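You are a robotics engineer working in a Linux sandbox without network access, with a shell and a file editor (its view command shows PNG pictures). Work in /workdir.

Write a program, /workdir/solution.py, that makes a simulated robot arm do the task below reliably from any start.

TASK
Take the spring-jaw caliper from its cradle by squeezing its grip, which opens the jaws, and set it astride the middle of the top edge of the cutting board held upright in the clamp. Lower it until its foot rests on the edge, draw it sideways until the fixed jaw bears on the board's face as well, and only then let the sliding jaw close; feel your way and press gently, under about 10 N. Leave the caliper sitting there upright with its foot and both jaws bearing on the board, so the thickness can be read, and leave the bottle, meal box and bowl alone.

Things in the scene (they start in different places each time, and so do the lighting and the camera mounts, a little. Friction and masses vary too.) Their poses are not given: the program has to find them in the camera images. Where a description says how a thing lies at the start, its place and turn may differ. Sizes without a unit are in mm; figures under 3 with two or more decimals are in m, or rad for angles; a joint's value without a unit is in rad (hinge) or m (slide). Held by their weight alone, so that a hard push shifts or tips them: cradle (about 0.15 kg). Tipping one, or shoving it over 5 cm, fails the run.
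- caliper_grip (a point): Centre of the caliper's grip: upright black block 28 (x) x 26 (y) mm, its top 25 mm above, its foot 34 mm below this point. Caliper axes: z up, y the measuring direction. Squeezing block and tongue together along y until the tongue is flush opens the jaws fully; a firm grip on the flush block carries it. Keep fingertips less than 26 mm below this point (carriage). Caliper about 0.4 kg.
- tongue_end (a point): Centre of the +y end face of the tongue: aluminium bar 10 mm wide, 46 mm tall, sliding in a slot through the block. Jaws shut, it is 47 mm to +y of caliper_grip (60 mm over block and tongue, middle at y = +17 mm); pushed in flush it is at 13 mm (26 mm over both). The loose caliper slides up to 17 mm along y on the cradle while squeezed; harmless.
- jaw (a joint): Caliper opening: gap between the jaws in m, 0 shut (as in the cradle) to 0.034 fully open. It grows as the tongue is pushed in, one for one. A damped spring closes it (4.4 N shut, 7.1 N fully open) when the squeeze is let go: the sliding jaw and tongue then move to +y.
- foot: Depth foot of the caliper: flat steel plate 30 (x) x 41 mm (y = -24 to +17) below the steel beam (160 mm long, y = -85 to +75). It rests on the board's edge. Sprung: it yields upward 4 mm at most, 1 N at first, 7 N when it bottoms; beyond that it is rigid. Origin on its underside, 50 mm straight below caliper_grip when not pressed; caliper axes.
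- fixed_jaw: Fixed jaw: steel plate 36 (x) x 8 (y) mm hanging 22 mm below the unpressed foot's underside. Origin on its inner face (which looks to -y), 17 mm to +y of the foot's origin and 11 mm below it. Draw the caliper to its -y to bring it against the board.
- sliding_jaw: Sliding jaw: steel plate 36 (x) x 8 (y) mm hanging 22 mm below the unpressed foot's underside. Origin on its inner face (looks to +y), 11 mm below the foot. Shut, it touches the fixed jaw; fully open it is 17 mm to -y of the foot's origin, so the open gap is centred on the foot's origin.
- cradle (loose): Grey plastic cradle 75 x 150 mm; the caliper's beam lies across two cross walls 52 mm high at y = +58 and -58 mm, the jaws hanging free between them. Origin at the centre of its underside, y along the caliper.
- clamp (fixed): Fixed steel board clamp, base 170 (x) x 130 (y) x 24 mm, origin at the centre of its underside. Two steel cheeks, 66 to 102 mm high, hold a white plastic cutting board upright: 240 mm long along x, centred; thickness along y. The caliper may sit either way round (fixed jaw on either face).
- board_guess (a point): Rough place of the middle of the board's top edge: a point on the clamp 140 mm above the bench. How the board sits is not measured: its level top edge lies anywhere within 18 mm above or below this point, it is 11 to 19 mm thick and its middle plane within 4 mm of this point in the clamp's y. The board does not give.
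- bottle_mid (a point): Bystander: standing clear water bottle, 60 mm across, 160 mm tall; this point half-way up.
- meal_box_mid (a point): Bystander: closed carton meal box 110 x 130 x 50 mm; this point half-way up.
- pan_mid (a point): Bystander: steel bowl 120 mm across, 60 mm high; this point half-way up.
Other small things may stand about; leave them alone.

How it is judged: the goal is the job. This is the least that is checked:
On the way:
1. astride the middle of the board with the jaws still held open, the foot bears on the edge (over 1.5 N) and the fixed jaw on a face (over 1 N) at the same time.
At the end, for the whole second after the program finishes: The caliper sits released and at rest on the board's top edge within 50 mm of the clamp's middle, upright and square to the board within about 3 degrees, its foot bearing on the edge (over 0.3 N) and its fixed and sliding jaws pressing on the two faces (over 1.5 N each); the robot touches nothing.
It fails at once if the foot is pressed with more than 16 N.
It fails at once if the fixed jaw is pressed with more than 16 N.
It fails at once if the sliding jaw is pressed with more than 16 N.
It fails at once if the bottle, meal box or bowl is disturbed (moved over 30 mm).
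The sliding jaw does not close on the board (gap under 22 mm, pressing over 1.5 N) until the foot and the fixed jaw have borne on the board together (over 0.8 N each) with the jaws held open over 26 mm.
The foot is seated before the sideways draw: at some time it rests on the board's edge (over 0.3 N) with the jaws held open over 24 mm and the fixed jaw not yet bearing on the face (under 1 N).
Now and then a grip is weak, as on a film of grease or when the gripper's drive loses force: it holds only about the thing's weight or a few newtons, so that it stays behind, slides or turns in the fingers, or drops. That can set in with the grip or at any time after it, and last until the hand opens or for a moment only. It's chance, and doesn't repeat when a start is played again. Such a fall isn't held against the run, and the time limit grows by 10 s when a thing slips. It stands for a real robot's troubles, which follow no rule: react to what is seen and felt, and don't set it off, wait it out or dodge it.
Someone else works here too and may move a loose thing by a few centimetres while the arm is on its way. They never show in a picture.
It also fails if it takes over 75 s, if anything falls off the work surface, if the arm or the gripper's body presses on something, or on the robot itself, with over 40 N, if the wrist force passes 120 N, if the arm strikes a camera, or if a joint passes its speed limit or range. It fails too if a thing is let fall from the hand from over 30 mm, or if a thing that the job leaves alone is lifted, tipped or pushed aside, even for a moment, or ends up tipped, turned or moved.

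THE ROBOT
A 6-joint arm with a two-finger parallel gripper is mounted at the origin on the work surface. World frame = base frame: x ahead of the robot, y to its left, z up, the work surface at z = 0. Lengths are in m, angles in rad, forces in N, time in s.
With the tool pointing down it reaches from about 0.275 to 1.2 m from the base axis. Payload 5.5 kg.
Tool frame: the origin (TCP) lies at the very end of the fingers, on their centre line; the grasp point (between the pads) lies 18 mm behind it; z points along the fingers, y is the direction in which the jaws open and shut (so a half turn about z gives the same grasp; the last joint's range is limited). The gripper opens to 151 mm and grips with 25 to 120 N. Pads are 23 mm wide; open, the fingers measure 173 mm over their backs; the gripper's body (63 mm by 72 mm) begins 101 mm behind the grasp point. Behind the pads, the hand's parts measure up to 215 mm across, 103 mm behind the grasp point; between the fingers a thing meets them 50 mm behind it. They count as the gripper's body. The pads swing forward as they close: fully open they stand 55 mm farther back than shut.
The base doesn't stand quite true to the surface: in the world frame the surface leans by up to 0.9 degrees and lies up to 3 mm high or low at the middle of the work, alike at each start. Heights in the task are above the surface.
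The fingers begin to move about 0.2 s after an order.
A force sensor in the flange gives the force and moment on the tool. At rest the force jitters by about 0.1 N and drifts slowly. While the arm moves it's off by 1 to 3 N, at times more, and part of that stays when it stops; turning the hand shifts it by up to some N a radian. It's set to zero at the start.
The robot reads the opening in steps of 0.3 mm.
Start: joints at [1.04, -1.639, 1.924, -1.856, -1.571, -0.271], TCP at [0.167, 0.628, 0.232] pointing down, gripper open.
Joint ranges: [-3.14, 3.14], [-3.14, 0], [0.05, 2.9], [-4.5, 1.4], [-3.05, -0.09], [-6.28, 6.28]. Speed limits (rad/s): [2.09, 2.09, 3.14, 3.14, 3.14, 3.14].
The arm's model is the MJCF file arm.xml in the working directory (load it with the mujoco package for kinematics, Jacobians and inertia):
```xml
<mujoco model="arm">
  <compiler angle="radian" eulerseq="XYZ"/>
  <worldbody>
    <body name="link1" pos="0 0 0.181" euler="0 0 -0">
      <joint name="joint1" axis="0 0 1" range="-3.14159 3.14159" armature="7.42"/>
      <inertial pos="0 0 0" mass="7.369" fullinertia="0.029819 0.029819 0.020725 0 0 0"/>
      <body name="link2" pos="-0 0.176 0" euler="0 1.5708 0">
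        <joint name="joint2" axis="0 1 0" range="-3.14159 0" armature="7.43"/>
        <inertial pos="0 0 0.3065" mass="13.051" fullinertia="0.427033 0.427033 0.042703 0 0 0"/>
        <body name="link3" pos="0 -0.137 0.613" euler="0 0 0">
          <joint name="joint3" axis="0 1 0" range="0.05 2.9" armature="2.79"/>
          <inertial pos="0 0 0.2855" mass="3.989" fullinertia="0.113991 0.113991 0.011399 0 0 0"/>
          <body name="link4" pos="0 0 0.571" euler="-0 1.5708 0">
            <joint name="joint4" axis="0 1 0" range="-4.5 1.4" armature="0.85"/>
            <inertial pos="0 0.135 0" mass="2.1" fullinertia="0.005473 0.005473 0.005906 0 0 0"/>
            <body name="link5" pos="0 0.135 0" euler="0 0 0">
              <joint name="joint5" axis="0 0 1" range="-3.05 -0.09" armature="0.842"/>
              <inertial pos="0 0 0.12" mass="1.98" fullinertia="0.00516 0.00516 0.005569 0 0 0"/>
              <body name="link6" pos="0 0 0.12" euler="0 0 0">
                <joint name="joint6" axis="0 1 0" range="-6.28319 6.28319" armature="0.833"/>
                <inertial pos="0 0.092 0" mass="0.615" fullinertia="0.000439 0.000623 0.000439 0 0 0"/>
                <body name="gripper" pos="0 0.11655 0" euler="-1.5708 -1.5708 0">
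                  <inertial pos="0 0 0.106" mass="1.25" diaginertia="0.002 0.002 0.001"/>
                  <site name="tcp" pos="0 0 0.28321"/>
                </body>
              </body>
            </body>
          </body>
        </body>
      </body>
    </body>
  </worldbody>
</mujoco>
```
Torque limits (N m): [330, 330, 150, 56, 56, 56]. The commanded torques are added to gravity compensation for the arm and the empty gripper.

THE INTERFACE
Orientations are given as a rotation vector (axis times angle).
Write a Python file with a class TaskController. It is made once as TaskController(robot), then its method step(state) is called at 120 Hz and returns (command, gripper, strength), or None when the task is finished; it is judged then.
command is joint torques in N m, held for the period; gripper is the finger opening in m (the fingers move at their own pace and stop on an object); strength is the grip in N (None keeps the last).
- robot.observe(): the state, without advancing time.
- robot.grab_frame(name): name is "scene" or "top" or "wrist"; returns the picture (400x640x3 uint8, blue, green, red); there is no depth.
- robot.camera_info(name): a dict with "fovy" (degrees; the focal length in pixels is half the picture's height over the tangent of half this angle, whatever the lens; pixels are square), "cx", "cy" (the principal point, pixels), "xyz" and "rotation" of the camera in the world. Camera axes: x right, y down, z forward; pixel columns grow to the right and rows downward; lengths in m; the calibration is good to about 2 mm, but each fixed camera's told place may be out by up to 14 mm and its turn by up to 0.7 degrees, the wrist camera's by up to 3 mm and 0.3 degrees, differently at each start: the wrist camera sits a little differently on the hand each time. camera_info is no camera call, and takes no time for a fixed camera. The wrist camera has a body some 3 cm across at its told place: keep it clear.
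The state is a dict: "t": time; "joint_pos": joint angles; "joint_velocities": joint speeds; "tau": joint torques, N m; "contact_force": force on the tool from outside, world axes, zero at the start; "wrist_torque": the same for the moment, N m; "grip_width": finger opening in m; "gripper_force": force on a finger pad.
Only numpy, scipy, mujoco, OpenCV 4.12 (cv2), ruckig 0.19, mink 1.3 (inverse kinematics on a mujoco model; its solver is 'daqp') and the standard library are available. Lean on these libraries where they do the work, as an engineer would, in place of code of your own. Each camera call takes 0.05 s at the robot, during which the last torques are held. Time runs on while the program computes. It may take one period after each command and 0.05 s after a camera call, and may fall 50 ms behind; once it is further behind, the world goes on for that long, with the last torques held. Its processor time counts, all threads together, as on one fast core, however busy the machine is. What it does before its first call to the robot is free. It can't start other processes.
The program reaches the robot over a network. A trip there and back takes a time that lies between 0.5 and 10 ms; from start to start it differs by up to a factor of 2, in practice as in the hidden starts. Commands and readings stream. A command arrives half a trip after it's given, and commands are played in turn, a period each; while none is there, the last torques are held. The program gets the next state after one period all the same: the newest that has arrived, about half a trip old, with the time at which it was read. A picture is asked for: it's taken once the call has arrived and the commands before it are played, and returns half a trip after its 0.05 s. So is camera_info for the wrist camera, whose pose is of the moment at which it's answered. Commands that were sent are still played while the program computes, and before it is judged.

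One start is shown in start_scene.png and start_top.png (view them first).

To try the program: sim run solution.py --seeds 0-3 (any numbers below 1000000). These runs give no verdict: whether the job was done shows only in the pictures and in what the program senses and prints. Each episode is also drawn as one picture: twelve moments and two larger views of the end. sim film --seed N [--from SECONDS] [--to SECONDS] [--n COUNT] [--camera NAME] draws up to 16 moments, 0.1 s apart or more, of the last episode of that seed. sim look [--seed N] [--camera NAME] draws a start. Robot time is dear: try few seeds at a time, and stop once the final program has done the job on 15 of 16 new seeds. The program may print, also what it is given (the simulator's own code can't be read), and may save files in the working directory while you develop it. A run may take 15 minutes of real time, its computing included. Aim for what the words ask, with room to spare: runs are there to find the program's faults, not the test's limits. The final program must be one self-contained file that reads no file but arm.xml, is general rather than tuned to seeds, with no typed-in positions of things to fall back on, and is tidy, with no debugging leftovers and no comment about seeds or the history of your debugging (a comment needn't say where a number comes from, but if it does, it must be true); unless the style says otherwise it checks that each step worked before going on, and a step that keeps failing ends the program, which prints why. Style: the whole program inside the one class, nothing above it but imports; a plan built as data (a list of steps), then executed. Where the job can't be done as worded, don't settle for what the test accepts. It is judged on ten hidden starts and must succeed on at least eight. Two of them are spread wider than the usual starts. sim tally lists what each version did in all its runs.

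View /workdir/start_scene.png

View /workdir/start_top.png

```bash
cd /workdir; ls -la; sim --help; sim run --help; sim look --help; sim film --help; nproc; python -V
```

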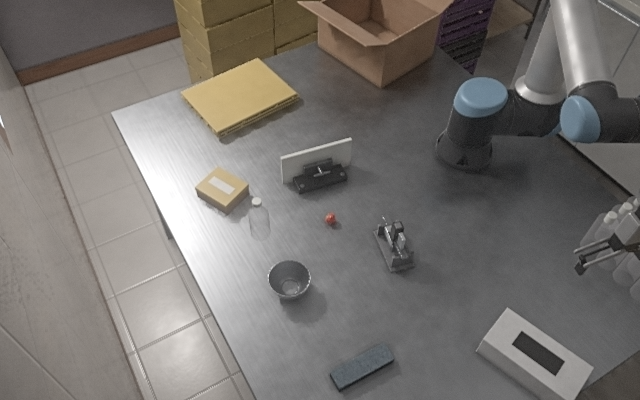

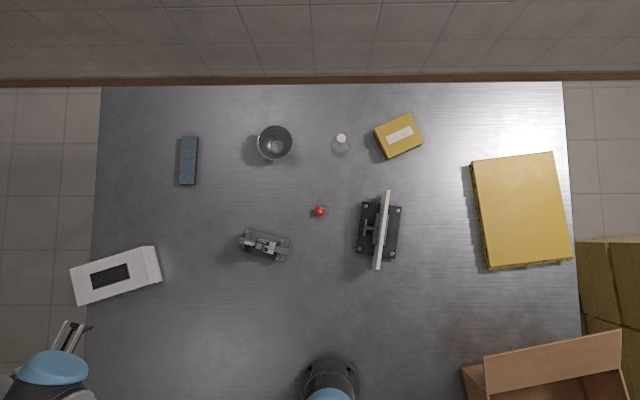

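```text
total 640
drwxr-xr-x  3 agent agent   4096 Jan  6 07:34 .
drwxr-xr-x 23 root  root    4096 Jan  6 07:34 ..
-rw-r--r--  1 agent agent   1917 Jan  1  1970 arm.xml
drwxr-xr-x  2 agent agent   4096 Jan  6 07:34 pics
-rw-r--r--  1 agent agent 332488 Jan  1  1970 start_scene.png
-rw-r--r--  1 agent agent 302471 Jan  1  1970 start_top.png
usage: sim [-h] {run,look,film,tally} ...

positional arguments:
  {run,look,film,tally}

options:
  -h, --help            show this help message and exit
usage: sim run [-h] [--seeds SEEDS] [--film] program

positional arguments:
  program

options:
  -h, --help     show this help message and exit
  --seeds SEEDS
  --film
usage: sim look [-h] [--seed SEED] [--camera CAMERA]

options:
  -h, --help       show this help message and exit
  --seed SEED
  --camera CAMERA
usage: sim film [-h] [--seed SEED] [--from START] [--to STOP] [--n N]
                [--camera CAMERA]

options:
  -h, --help       show this help message and exit
  --seed SEED
  --from START
  --to STOP
  --n N
  --camera CAMERA
4
Python 3.13.15
```

```bash
cd /workdir; for s in 1 2 3 4 5 6; do sim look --seed $s --camera top; done; sim look --seed 1 --camera wrist; ls pics; sim tally
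```

```text
picture: /workdir/pics/look_1.png
picture: /workdir/pics/look_2.png
picture: /workdir/pics/look_3.png
picture: /workdir/pics/look_4.png
picture: /workdir/pics/look_5.png
picture: /workdir/pics/look_6.png
picture: /workdir/pics/look_7.png
look_1.png
look_2.png
look_3.png
look_4.png
look_5.png
look_6.png
look_7.png
no runs yet
```

```bash
cd /workdir; python -c "
import cv2,numpy as np
I=[cv2.imread(f'pics/look_{i}.png') for i in range(1,8)]
print([i.shape for i in I])
cv2.imwrite('m.png',np.vstack([np.hstack(I[i:i+2]) for i in (0,2,4)]))"
```

View /workdir/m.png

View /workdir/pics/look_7.png

```text
[(400, 640, 3), (400, 640, 3), (400, 640, 3), (400, 640, 3), (400, 640, 3), (400, 640, 3), (400, 640, 3)]
```

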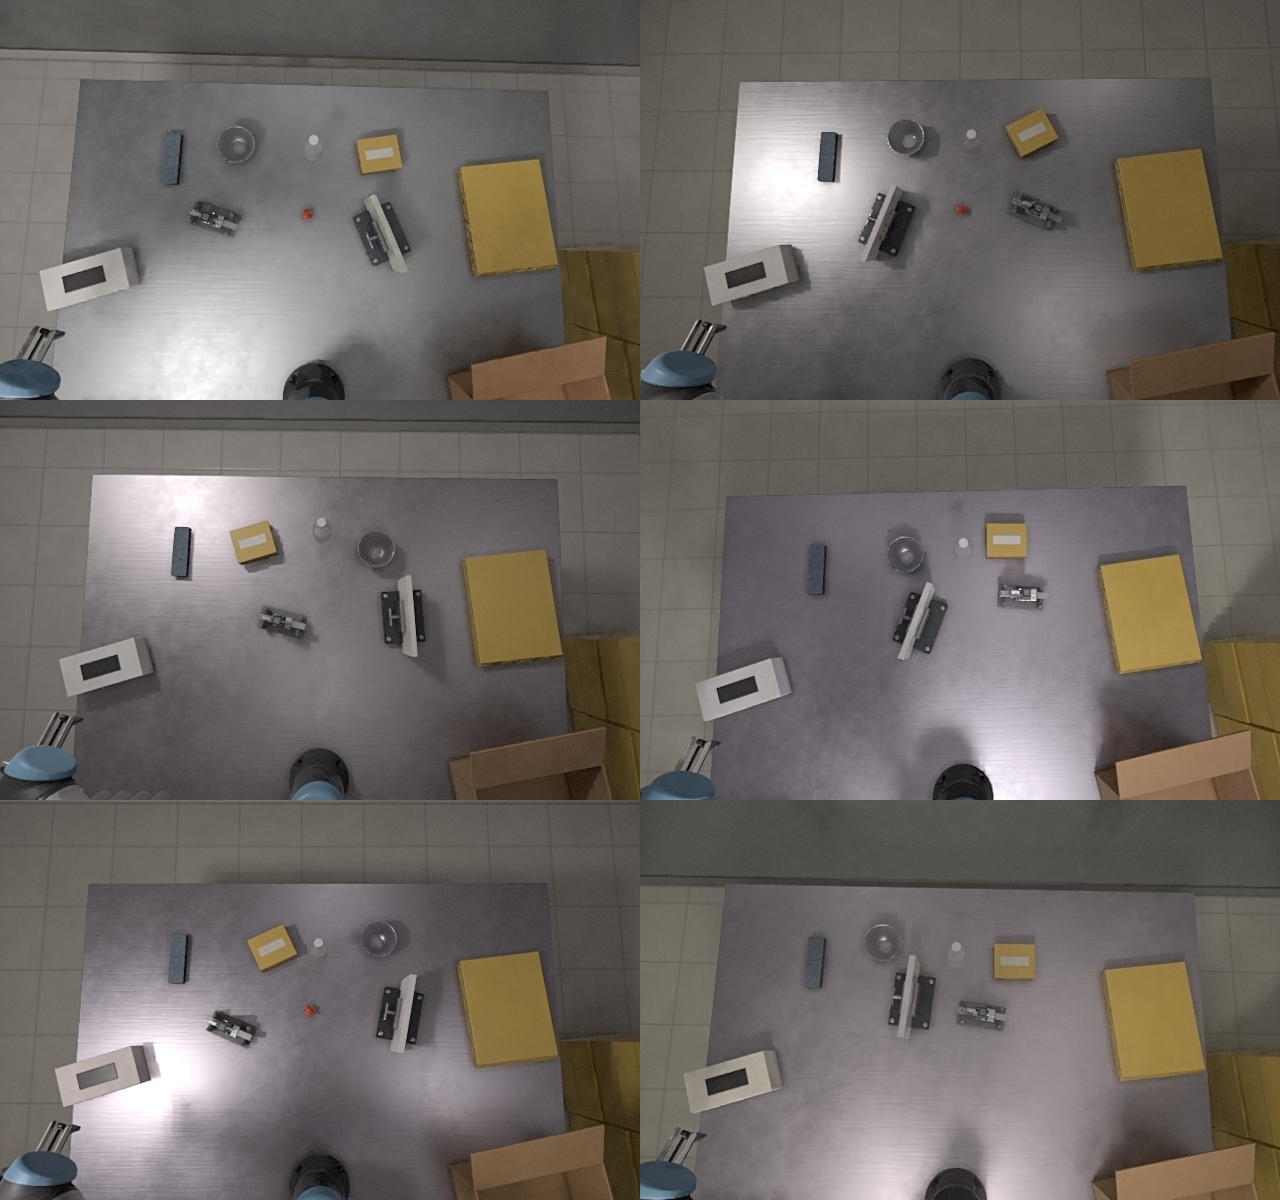

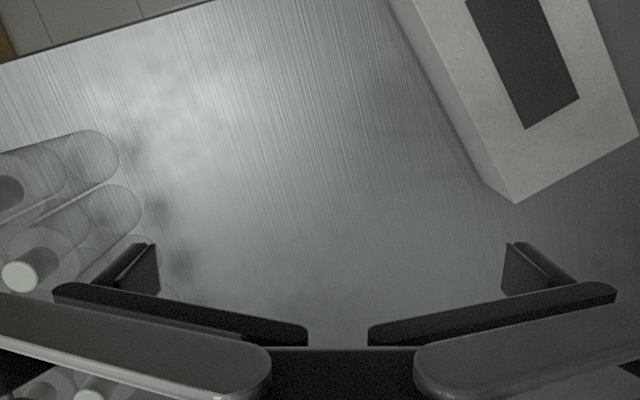

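```bash
cd /workdir; mkdir -p d; cat > p0.py <<'E'
import numpy as np, cv2, mujoco, pickle, time
class TaskController:
    def __init__(s, robot):
        s.r=robot
        m=mujoco.MjModel.from_xml_path('arm.xml'); d=mujoco.MjData(m)
        st=robot.observe(); print(st)
        d.qpos[:]=st['joint_pos']; mujoco.mj_forward(m,d)
        p=d.site_xpos[0];R=d.site_xmat[0].reshape(3,3); print(p,R)
        out={}
        for n in ('top','scene','wrist'):
            i=robot.camera_info(n); print(n,i); out[n]=(robot.grab_frame(n),i)
        Rc=cv2.Rodrigues(np.array(i['rotation'],float))[0]
        print(R.T@(np.array(i['xyz'])-p), R.T@Rc)
        print(robot.observe())
        pickle.dump(out,open('d/start_%d.pkl'%(time.time()*1000),'wb'))
    def step(s,st): return None
E
sim run p0.py --seeds 0-1; ls d pics
```

```text
seed 0: ran (1.45 s)
  peaks (forces smoothed over 0.04 s; joint_speed as a share of its limit): {'wrist_N': 0.5, 'joint_speed': 0.0}
  printed:
    {'t': 0.0, 'joint_pos': array([ 1.03999259, -1.63832967,  1.92516696, -1.85599033, -1.5707983 ,
           -0.27101978]), 'joint_velocities': array([ 1.42804217e-03, -8.21357112e-04, -2.88018826e-03, -1.19163399e-03,
           -2.36877941e-03, -9.33548079e-05]), 'tau': array([ 1.98598529e-02, -4.11112068e+01, -4.70409733e+01, -4.51916551e+00,
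           -2.56517423e-02,  9.03983371e-03]), 'contact_force': array([0., 0., 0.]), 'wrist_torque': array([-5.78733315e-05, -8.14296264e-04,  4.92576279e-04]), 'gripper_force': 0.0, 'grip_width': 0.150876}
    [0.16666272 0.62764024 0.23109586] [[ 2.56867553e-01  9.66446258e-01 -8.30340829e-04]
     [ 9.66445306e-01 -2.56868525e-01 -1.42544378e-03]
     [-1.59090323e-03 -4.36328741e-04 -9.99998639e-01]]
    top {'fovy': 55.51001689569492, 'cx': 320.25866245412, 'cy': 193.3010567835291, 'xyz': array([ 0.47144874, -0.01021631,  1.25410568]), 'rotation': array([-2.15916983,  2.1491388 , -0.11688317])}
    scene {'fovy': 40.27284356620144, 'cx': 313.30161347698163, 'cy': 199.86651451321126, 'xyz': array([1.10322503, 0.81643497, 1.38061909]), 'rotation': array([-0.74343644, -2.71667058,  0.89640735])}
    wrist {'fovy': 50.99566442173979, 'cx': 318.23380822350015, 'cy': 203.0758448910691, 'xyz': array([0.18111801, 0.70872963, 0.4539625 ]), 'rotation': array([ 2.81043185, -0.36610106, -0.05704407])}
    [ 0.08172699 -0.0069563  -0.22299393] [[ 7.14789499e-04 -9.52984269e-01 -3.03018929e-01]
     [ 9.99999631e-01  5.36560410e-04  6.71428696e-04]
     [-4.77273024e-04 -3.03019297e-01  9.52984301e-01]]
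    {'t': 0.15, 'joint_pos': array([ 1.04000524, -1.63832502,  1.92515839, -1.85600086, -1.5707811 ,
           -0.2710019 ]), 'joint_velocities': array([-0.00033306, -0.00050839, -0.00074851, -0.00234776, -0.00072213,
           -0.00019866]), 'tau': array([-1.29223050e-02, -4.11674648e+01, -4.70392714e+01, -4.50285467e+00,
           -1.51155031e-02,  2.19069038e-02]), 'contact_force': array([-0.01549625,  0.06495577, -0.04578858]), 'wrist_torque': array([-0.00370692, -0.00032932,  0.00119804]), 'gripper_force': 0.0, 'grip_width': 0.150876}
seed 1: ran (1.45 s)
  peaks (forces smoothed over 0.04 s; joint_speed as a share of its limit): {'wrist_N': 0.5, 'joint_speed': 0.0}
  printed:
    {'t': 0.0, 'joint_pos': array([ 1.04000176, -1.63832126,  1.92515416, -1.85599947, -1.57079571,
           -0.27099551]), 'joint_velocities': array([-0.00053061,  0.00055936, -0.00246244, -0.0001307 ,  0.00308155,
            0.00237802]), 'tau': array([ 2.47071018e-02, -4.11405181e+01, -4.70299102e+01, -4.51584597e+00,
           -9.51241010e-04,  2.09142677e-02]), 'contact_force': array([0., 0., 0.]), 'wrist_torque': array([0.00943816, 0.00629174, 0.0035564 ]), 'gripper_force': 0.0, 'grip_width': 0.150876}
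    [0.16666177 0.62765201 0.23110023] [[ 2.56882151e-01  9.66442383e-01 -8.25719349e-04]
     [ 9.66441448e-01 -2.56883109e-01 -1.41248077e-03]
     [-1.57719464e-03 -4.35168304e-04 -9.99998662e-01]]
    top {'fovy': 55.51001689569492, 'cx': 320.25866245412, 'cy': 193.3010567835291, 'xyz': array([0.46087041, 0.01373238, 1.22990794]), 'rotation': array([-2.17775263,  2.14483658, -0.14491535])}
    scene {'fovy': 40.27284356620144, 'cx': 313.30161347698163, 'cy': 199.86651451321126, 'xyz': array([1.09082406, 0.83959351, 1.37365798]), 'rotation': array([-0.72371888, -2.75328532,  0.91072174])}
    wrist {'fovy': 50.99566442173979, 'cx': 318.23380822350015, 'cy': 203.0758448910691, 'xyz': array([0.18111745, 0.70872981, 0.45396215]), 'rotation': array([ 2.81043185, -0.36610106, -0.05704407])}
    [ 0.08171887 -0.00695391 -0.22298808] [[ 7.29888671e-04 -9.52980105e-01 -3.03031989e-01]
     [ 9.99999620e-01  5.51287825e-04  6.74919056e-04]
     [-4.76126587e-04 -3.03032366e-01  9.52980146e-01]]
    {'t': 0.15, 'joint_pos': array([ 1.04001043, -1.6383279 ,  1.92513316, -1.85600053, -1.57079046,
           -0.2709987 ]), 'joint_velocities': array([ 2.14141747e-03,  2.33936135e-03,  2.24361538e-03,  1.44172425e-03,
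            6.24762018e-05, -2.69635857e-03]), 'tau': array([-6.44779446e-03, -4.11261316e+01, -4.70378507e+01, -4.47276289e+00,
           -2.47132531e-02, -7.27397672e-03]), 'contact_force': array([ 0.0565506 , -0.02113834,  0.02254154]), 'wrist_torque': array([-0.00232403, -0.00620118, -0.00347941]), 'gripper_force': 0.0, 'grip_width': 0.150876}
2 run
d:
start_1799220890565.pkl
start_1799220891078.pkl

pics:
look_1.png
look_2.png
look_3.png
look_4.png
look_5.png
look_6.png
look_7.png
```

```bash
cd /workdir; cat > base.py <<'E'
import numpy as np, cv2, mujoco, pickle, time
from scipy.spatial.transform import Rotation as Rot
class Base:
    DT=1/120
    def __init__(s, robot):
        s.r=robot
        s.m=mujoco.MjModel.from_xml_path('arm.xml'); s.d=mujoco.MjData(s.m)
        s.st=robot.observe(); s.q=np.array(s.st['joint_pos']); s.qd=np.zeros(6); s.qdd=np.zeros(6)
        s.I=np.zeros(6); s.grip=0.151; s.strength=40; s.log=[]; s.pics=[]
        s.p,s.R=s.fk(s.q)
        s.gen=s.run()
    def fk(s,q):
        s.d.qpos[:]=q; mujoco.mj_kinematics(s.m,s.d); mujoco.mj_comPos(s.m,s.d)
        return s.d.site_xpos[0].copy(), s.d.site_xmat[0].reshape(3,3).copy()
    def jac(s):
        J=np.zeros((6,6)); mujoco.mj_jacSite(s.m,s.d,J[:3],J[3:],0); return J
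    def ik(s,p,R,q):
        q=q.copy()
        for _ in range(3):
            p0,R0=s.fk(q)
            q+=np.linalg.solve(s.jac(),np.r_[p-p0,cv2.Rodrigues(R@R0.T)[0].ravel()])
        return q
    def down(s,yaw,tilt=0):
        return Rot.from_euler('z',yaw).as_matrix()@np.diag([1.,-1,-1])@Rot.from_euler('y',tilt).as_matrix()
    def move(s,p,R,T):
        p0,R0=s.p.copy(),s.R.copy(); w=Rot.from_matrix(R@R0.T).as_rotvec(); n=int(T/s.DT)
        for i in range(1,n+1):
            u=i/n; u=u**3*(10-15*u+6*u*u)
            s.p=p0+u*(np.array(p)-p0); s.R=cv2.Rodrigues(w*u)[0]@R0
            yield
    def wait(s,T):
        for _ in range(int(T/s.DT)): yield
    def snap(s,n='wrist'):
        im=s.r.grab_frame(n); i=s.r.camera_info(n); s.pics.append((n,im,i,s.st))
    def step(s,st):
        s.st=st
        try: next(s.gen)
        except StopIteration:
            pickle.dump((s.log,s.pics),open('d/%s.pkl'%s.name,'wb')); return None
        q=s.ik(s.p,s.R,s.q); qd=(q-s.q)/s.DT; qdd=(qd-s.qd)/s.DT
        e=s.q-st['joint_pos']; ed=s.qd-st['joint_velocities']
        s.q,s.qd=q,qd
        s.d.qpos[:]=q; s.d.qvel[:]=0; mujoco.mj_forward(s.m,s.d); g=s.d.qfrc_bias.copy()
        s.d.qvel[:]=qd; mujoco.mj_forward(s.m,s.d)
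        M=np.zeros((6,6)); mujoco.mj_fullM(s.m,s.d,M) if False else None
        w=25
        s.I+=e*s.DT*w*w*5
        a=qdd+w*w*e+1.7*w*ed+s.I; Ma=np.zeros(6); mujoco.mj_mulM(s.m,s.d,Ma,a)
        tau=Ma+s.d.qfrc_bias-g
        s.log.append(dict(st,qr=q,qdr=qd,qddr=qdd,cmd=tau,p=s.p.copy(),g=g))
        return tau,s.grip,s.strength
E
python - <<'E'
import pickle,glob,cv2,numpy as np
for f in sorted(glob.glob('/workdir/d/start*'))[:1]:
    o=pickle.load(open(f,'rb')); im,i=o['top']
    R=cv2.Rodrigues(i['rotation'])[0]; F=200/np.tan(np.radians(i['fovy']/2))
    for u,v,z in [(264,244,.06),(241,238,.05),(288,251,.05),(389,191,.14),(378,269,.14),(330,380,0.02)]:
        d=R@[(u-i['cx'])/F,(v-i['cy'])/F,1]; print(i['xyz']+d*(z-i['xyz'][2])/d[2])
    cv2.imwrite('/workdir/m.png',cv2.resize(im[170:290,220:420],None,fx=6,fy=6,interpolation=cv2.INTER_CUBIC))
E
```

View /workdir/m.png

```text
[0.44914409 0.17306256 0.06      ]
[0.46631236 0.2456901  0.05      ]
[0.42883081 0.1002058  0.05      ]
[ 0.60738192 -0.19448983  0.14      ]
[ 0.38464814 -0.16160743  0.14      ]
[ 0.04420858 -0.03415378  0.02      ]
```

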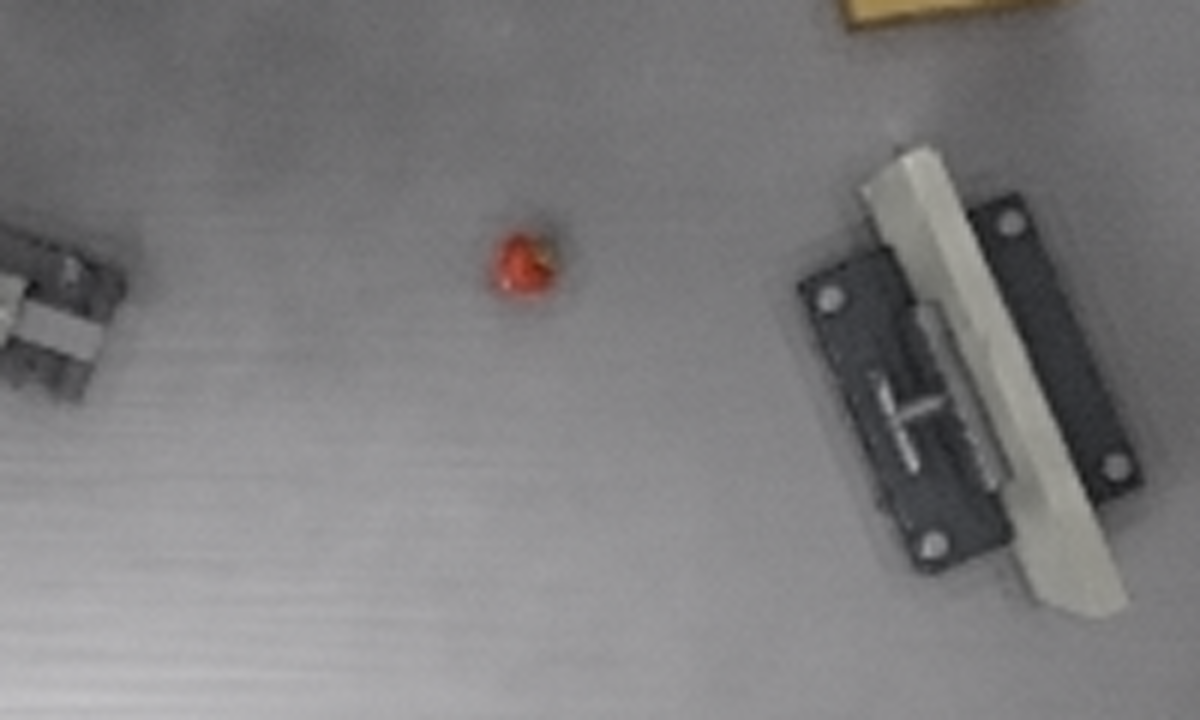

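```bash
cd /workdir; python - <<'E'
import pickle,glob,cv2,numpy as np
for f in sorted(glob.glob('/workdir/d/start*'))[1:]:
    o=pickle.load(open(f,'rb')); im,i=o['top']
    R=cv2.Rodrigues(i['rotation'])[0]; F=200/np.tan(np.radians(i['fovy']/2))
    for u,v,z in [(264,244,.06),(241,238,.05),(288,251,.05),(389,191,.14),(378,269,.14)]:
        d=R@[(u-i['cx'])/F,(v-i['cy'])/F,1]; print(i['xyz']+d*(z-i['xyz'][2])/d[2])
E
cat > e1.txt <<'E'
class TaskController(Base):
    name='e1'
    def run(s):
        s.snap('top'); s.snap('scene')
        c=np.array([.476,.15,0]); yaw=-0.25; ex=np.array([np.cos(yaw),np.sin(yaw),0]); ey=np.array([-ex[1],ex[0],0])
        def look(p,R,T):
            yield from s.move(p,R,T); yield from s.wait(.3); s.snap(); yield from s.wait(.1)
        yield from look(c+[0,0,.25],s.down(yaw),2.5)
        yield from look(c+[0,0,.14]-.02*ex,s.down(yaw),1)
        yield from look(c+[0,0,.14]-.07*ex,s.down(yaw),1)
        yield from look(c+[0,0,.14]-.02*ex+.07*ey,s.down(yaw),1)
        yield from look(c+[0,0,.14]-.02*ex-.07*ey,s.down(yaw),1)
        yield from look(c+[0,0,.16]+.03*ex,s.down(yaw,-.5),1.5)
        yield from s.move(c+[0,0,.28],s.down(yaw),1.2)
        b=np.array([.515,-.16,0]); yaw=0.13
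        yield from look(b+[0,0,.28],s.down(yaw),1.5)
        yield from look(b+[-.03,0,.22],s.down(yaw),1)
        yield from look(b+[-.03,.07,.22],s.down(yaw),1)
        yield from look(b+[-.03,-.07,.22],s.down(yaw),1)
E
cat base.py e1.txt > e1.py; sim run e1.py --seeds 0
python - <<'E'
import pickle,cv2,numpy as np
log,pics=pickle.load(open('/workdir/d/e1.pkl','rb'))
I=[p[1] for p in pics[2:]]
cv2.imwrite('/workdir/m.png',np.vstack([np.hstack(I[i:i+2]) for i in (0,2,4)]))
cv2.imwrite('/workdir/m2.png',np.vstack([np.hstack(I[i:i+2]) for i in (6,8)]))
E
python -c "import matplotlib; print(matplotlib.__version__)"
```

View /workdir/m.png

View /workdir/m2.png

```text
[0.45527681 0.17862263 0.06      ]
[0.47350144 0.2533036  0.05      ]
[0.43378879 0.10428704 0.05      ]
[ 0.61329762 -0.19969735  0.14      ]
[ 0.38682392 -0.16441154  0.14      ]
seed 0: ran (19.68 s, 0.07 s of it while the program computed)
  peaks (forces smoothed over 0.04 s; joint_speed as a share of its limit): {'wrist_N': 1.62, 'joint_speed': 0.43}
seed 0 drawn, picture: /workdir/pics/film_3_0.png
1 run
Traceback (most recent call last):
  File "<string>", line 1, in <module>
    import matplotlib; print(matplotlib.__version__)
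    ^^^^^^^^^^^^^^^^^
ModuleNotFoundError: No module named 'matplotlib'
```

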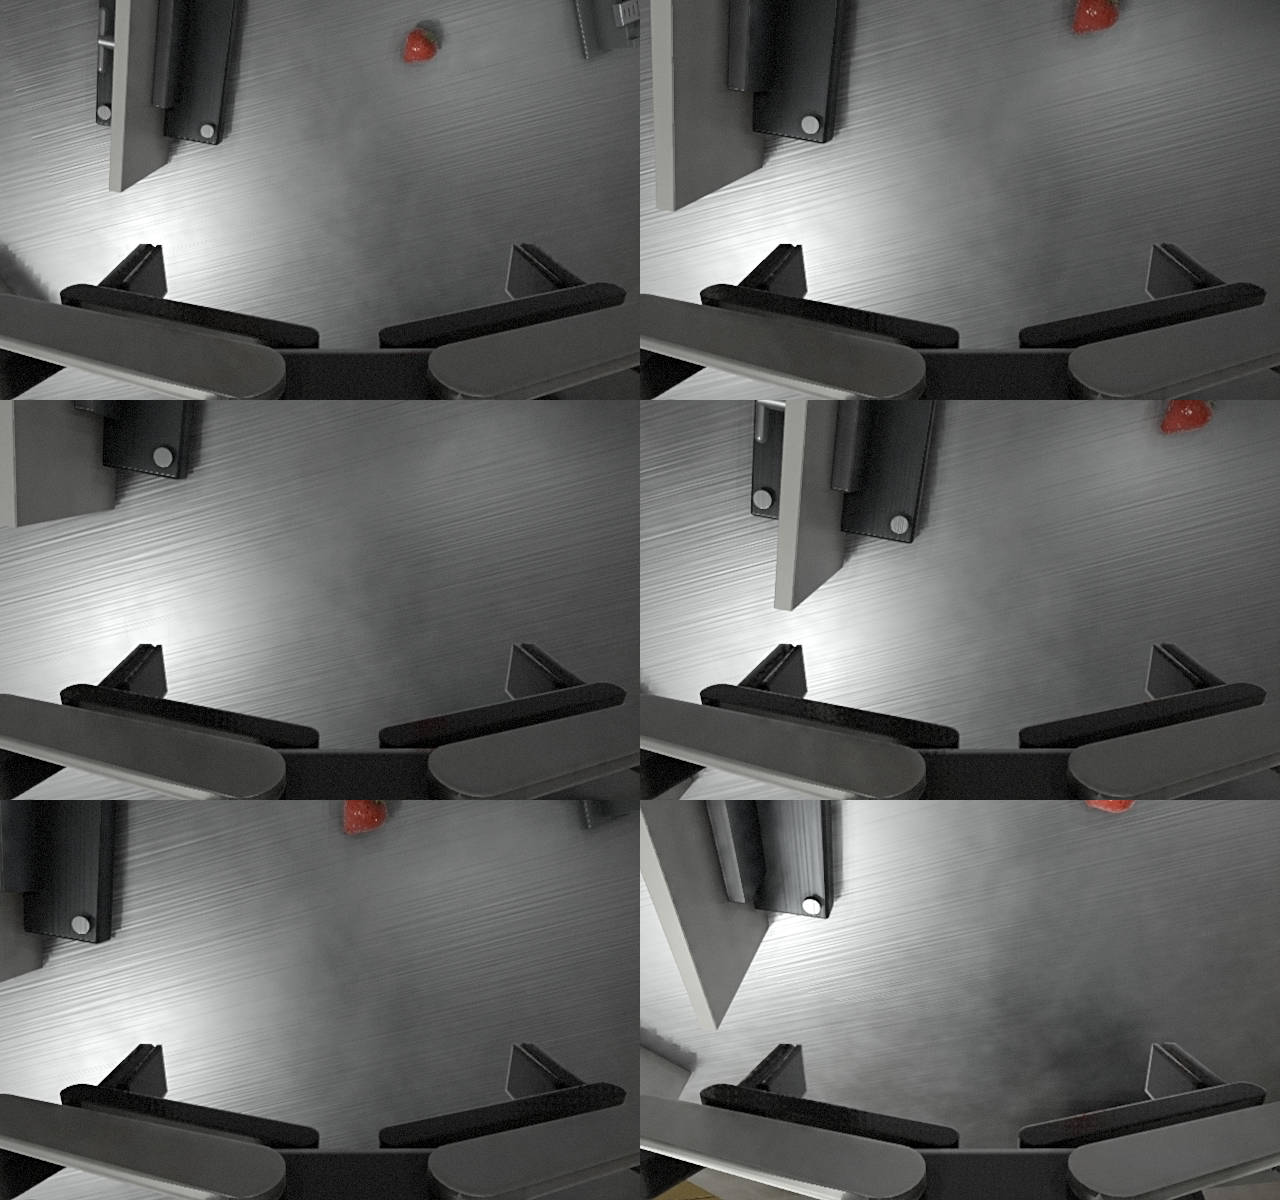

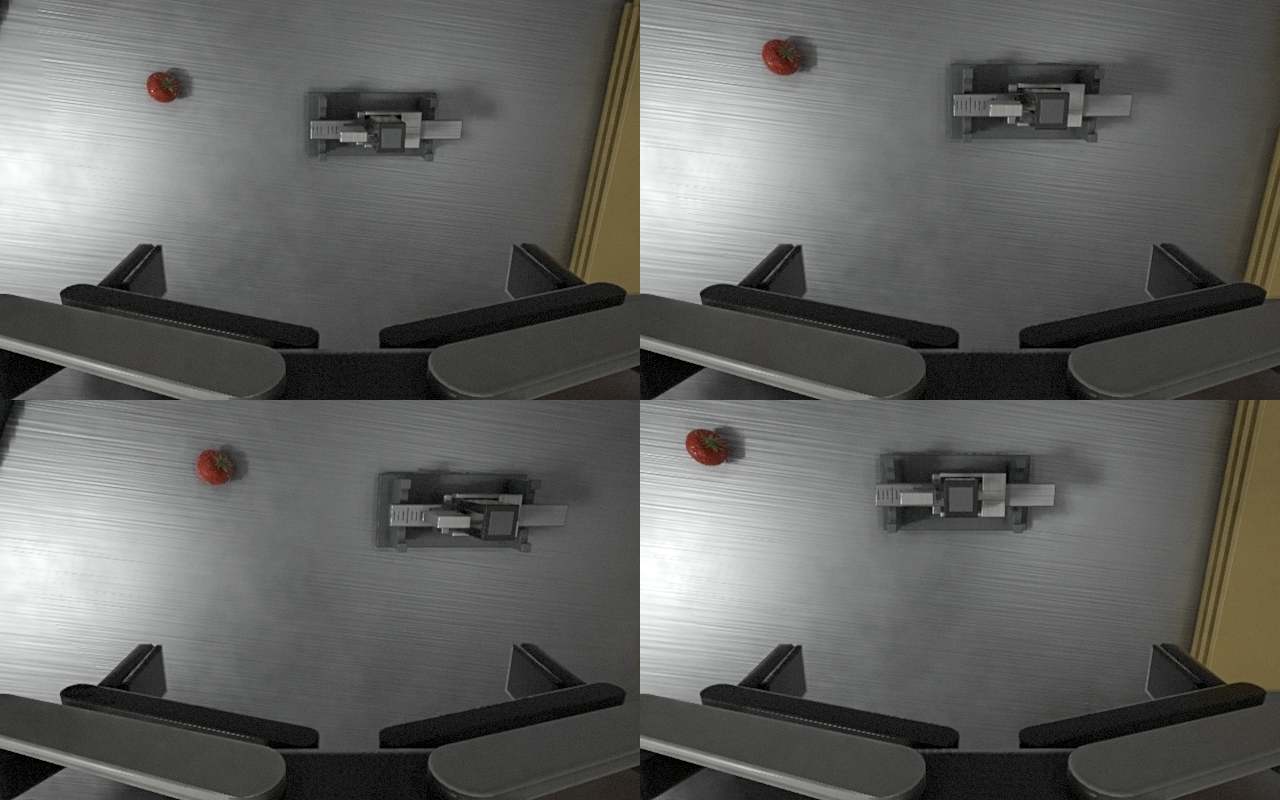

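```bash
cd /workdir; cat > plot.py <<'E'
import numpy as np,cv2
def plot(t,rows,fn='/workdir/m2.png',W=1400,H=190):
    ims=[]
    for name,Y in rows:
        Y=np.array(Y,float).reshape(len(t),-1); im=np.full((H,W,3),255,np.uint8)
        lo,hi=Y.min(),Y.max(); hi+=1e-9
        X=(t-t[0])/(t[-1]-t[0])*(W-70)+65
        st=1 if t[-1]-t[0]<40 else 2
        for k in range(int(np.ceil(t[0])),int(t[-1])+1,st):
            x=int(np.interp(k,t,X)); cv2.line(im,(x,0),(x,H),(225,)*3); cv2.putText(im,str(k),(x,H-3),0,.35,(0,0,0))
        for v in np.linspace(lo,hi,5):
            y=int(H-15-(v-lo)/(hi-lo)*(H-30)); cv2.line(im,(60,y),(W,y),(225,)*3); cv2.putText(im,'%.4g'%v,(0,y+3),0,.38,(0,0,0))
        for j in range(Y.shape[1]):
            cv2.polylines(im,[np.c_[X,H-15-(Y[:,j]-lo)/(hi-lo)*(H-30)].astype(np.int32)],False,[(0,0,255),(0,160,0),(255,0,0),(0,180,220),(200,0,200),(90,90,90)][j%6],1,cv2.LINE_AA)
        cv2.putText(im,name,(80,12),0,.45,(0,0,0)); ims.append(im)
    cv2.imwrite(fn,np.vstack(ims))
E
python - <<'E'
import pickle,cv2,numpy as np,mujoco
from plot import plot
log,pics=pickle.load(open('/workdir/d/e1.pkl','rb'))
I=[p[1] for p in pics[8:]]
cr=[I[0][60:180,290:500],I[1][40:160,295:505],I[2][55:175,365:575],I[3][35:155,220:430]]
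cr=[cv2.resize(cv2.convertScaleAbs(c,alpha=1.5),None,fx=4,fy=4,interpolation=cv2.INTER_CUBIC) for c in cr]
cv2.imwrite('/workdir/m.png',np.vstack([np.hstack(cr[:2]),np.hstack(cr[2:])]))
A=lambda k:np.array([l[k] for l in log])
t=A('t')
plot(t,[('err mrad',1e3*(A('qr')-A('joint_pos')-A('qdr')/120)),('qd',A('qdr')),('cmd',A('cmd')),('F',A('contact_force')),('T',A('wrist_torque'))])
print(np.diff(t)[:30], np.unique(np.diff(t).round(3)))
E
```

View /workdir/m.png

View /workdir/m2.png

View /workdir/pics/film_3_0.png

```text
[0.1083 0.0084 0.0083 0.0083 0.0084 0.0083 0.0083 0.0084 0.0083 0.0083
 0.0084 0.0083 0.0083 0.0084 0.0083 0.0083 0.0084 0.0083 0.0083 0.0084
 0.0083 0.0083 0.0084 0.0083 0.0083 0.0084 0.0083 0.0083 0.0084 0.0083] [0.008 0.058 0.067 0.108]
```

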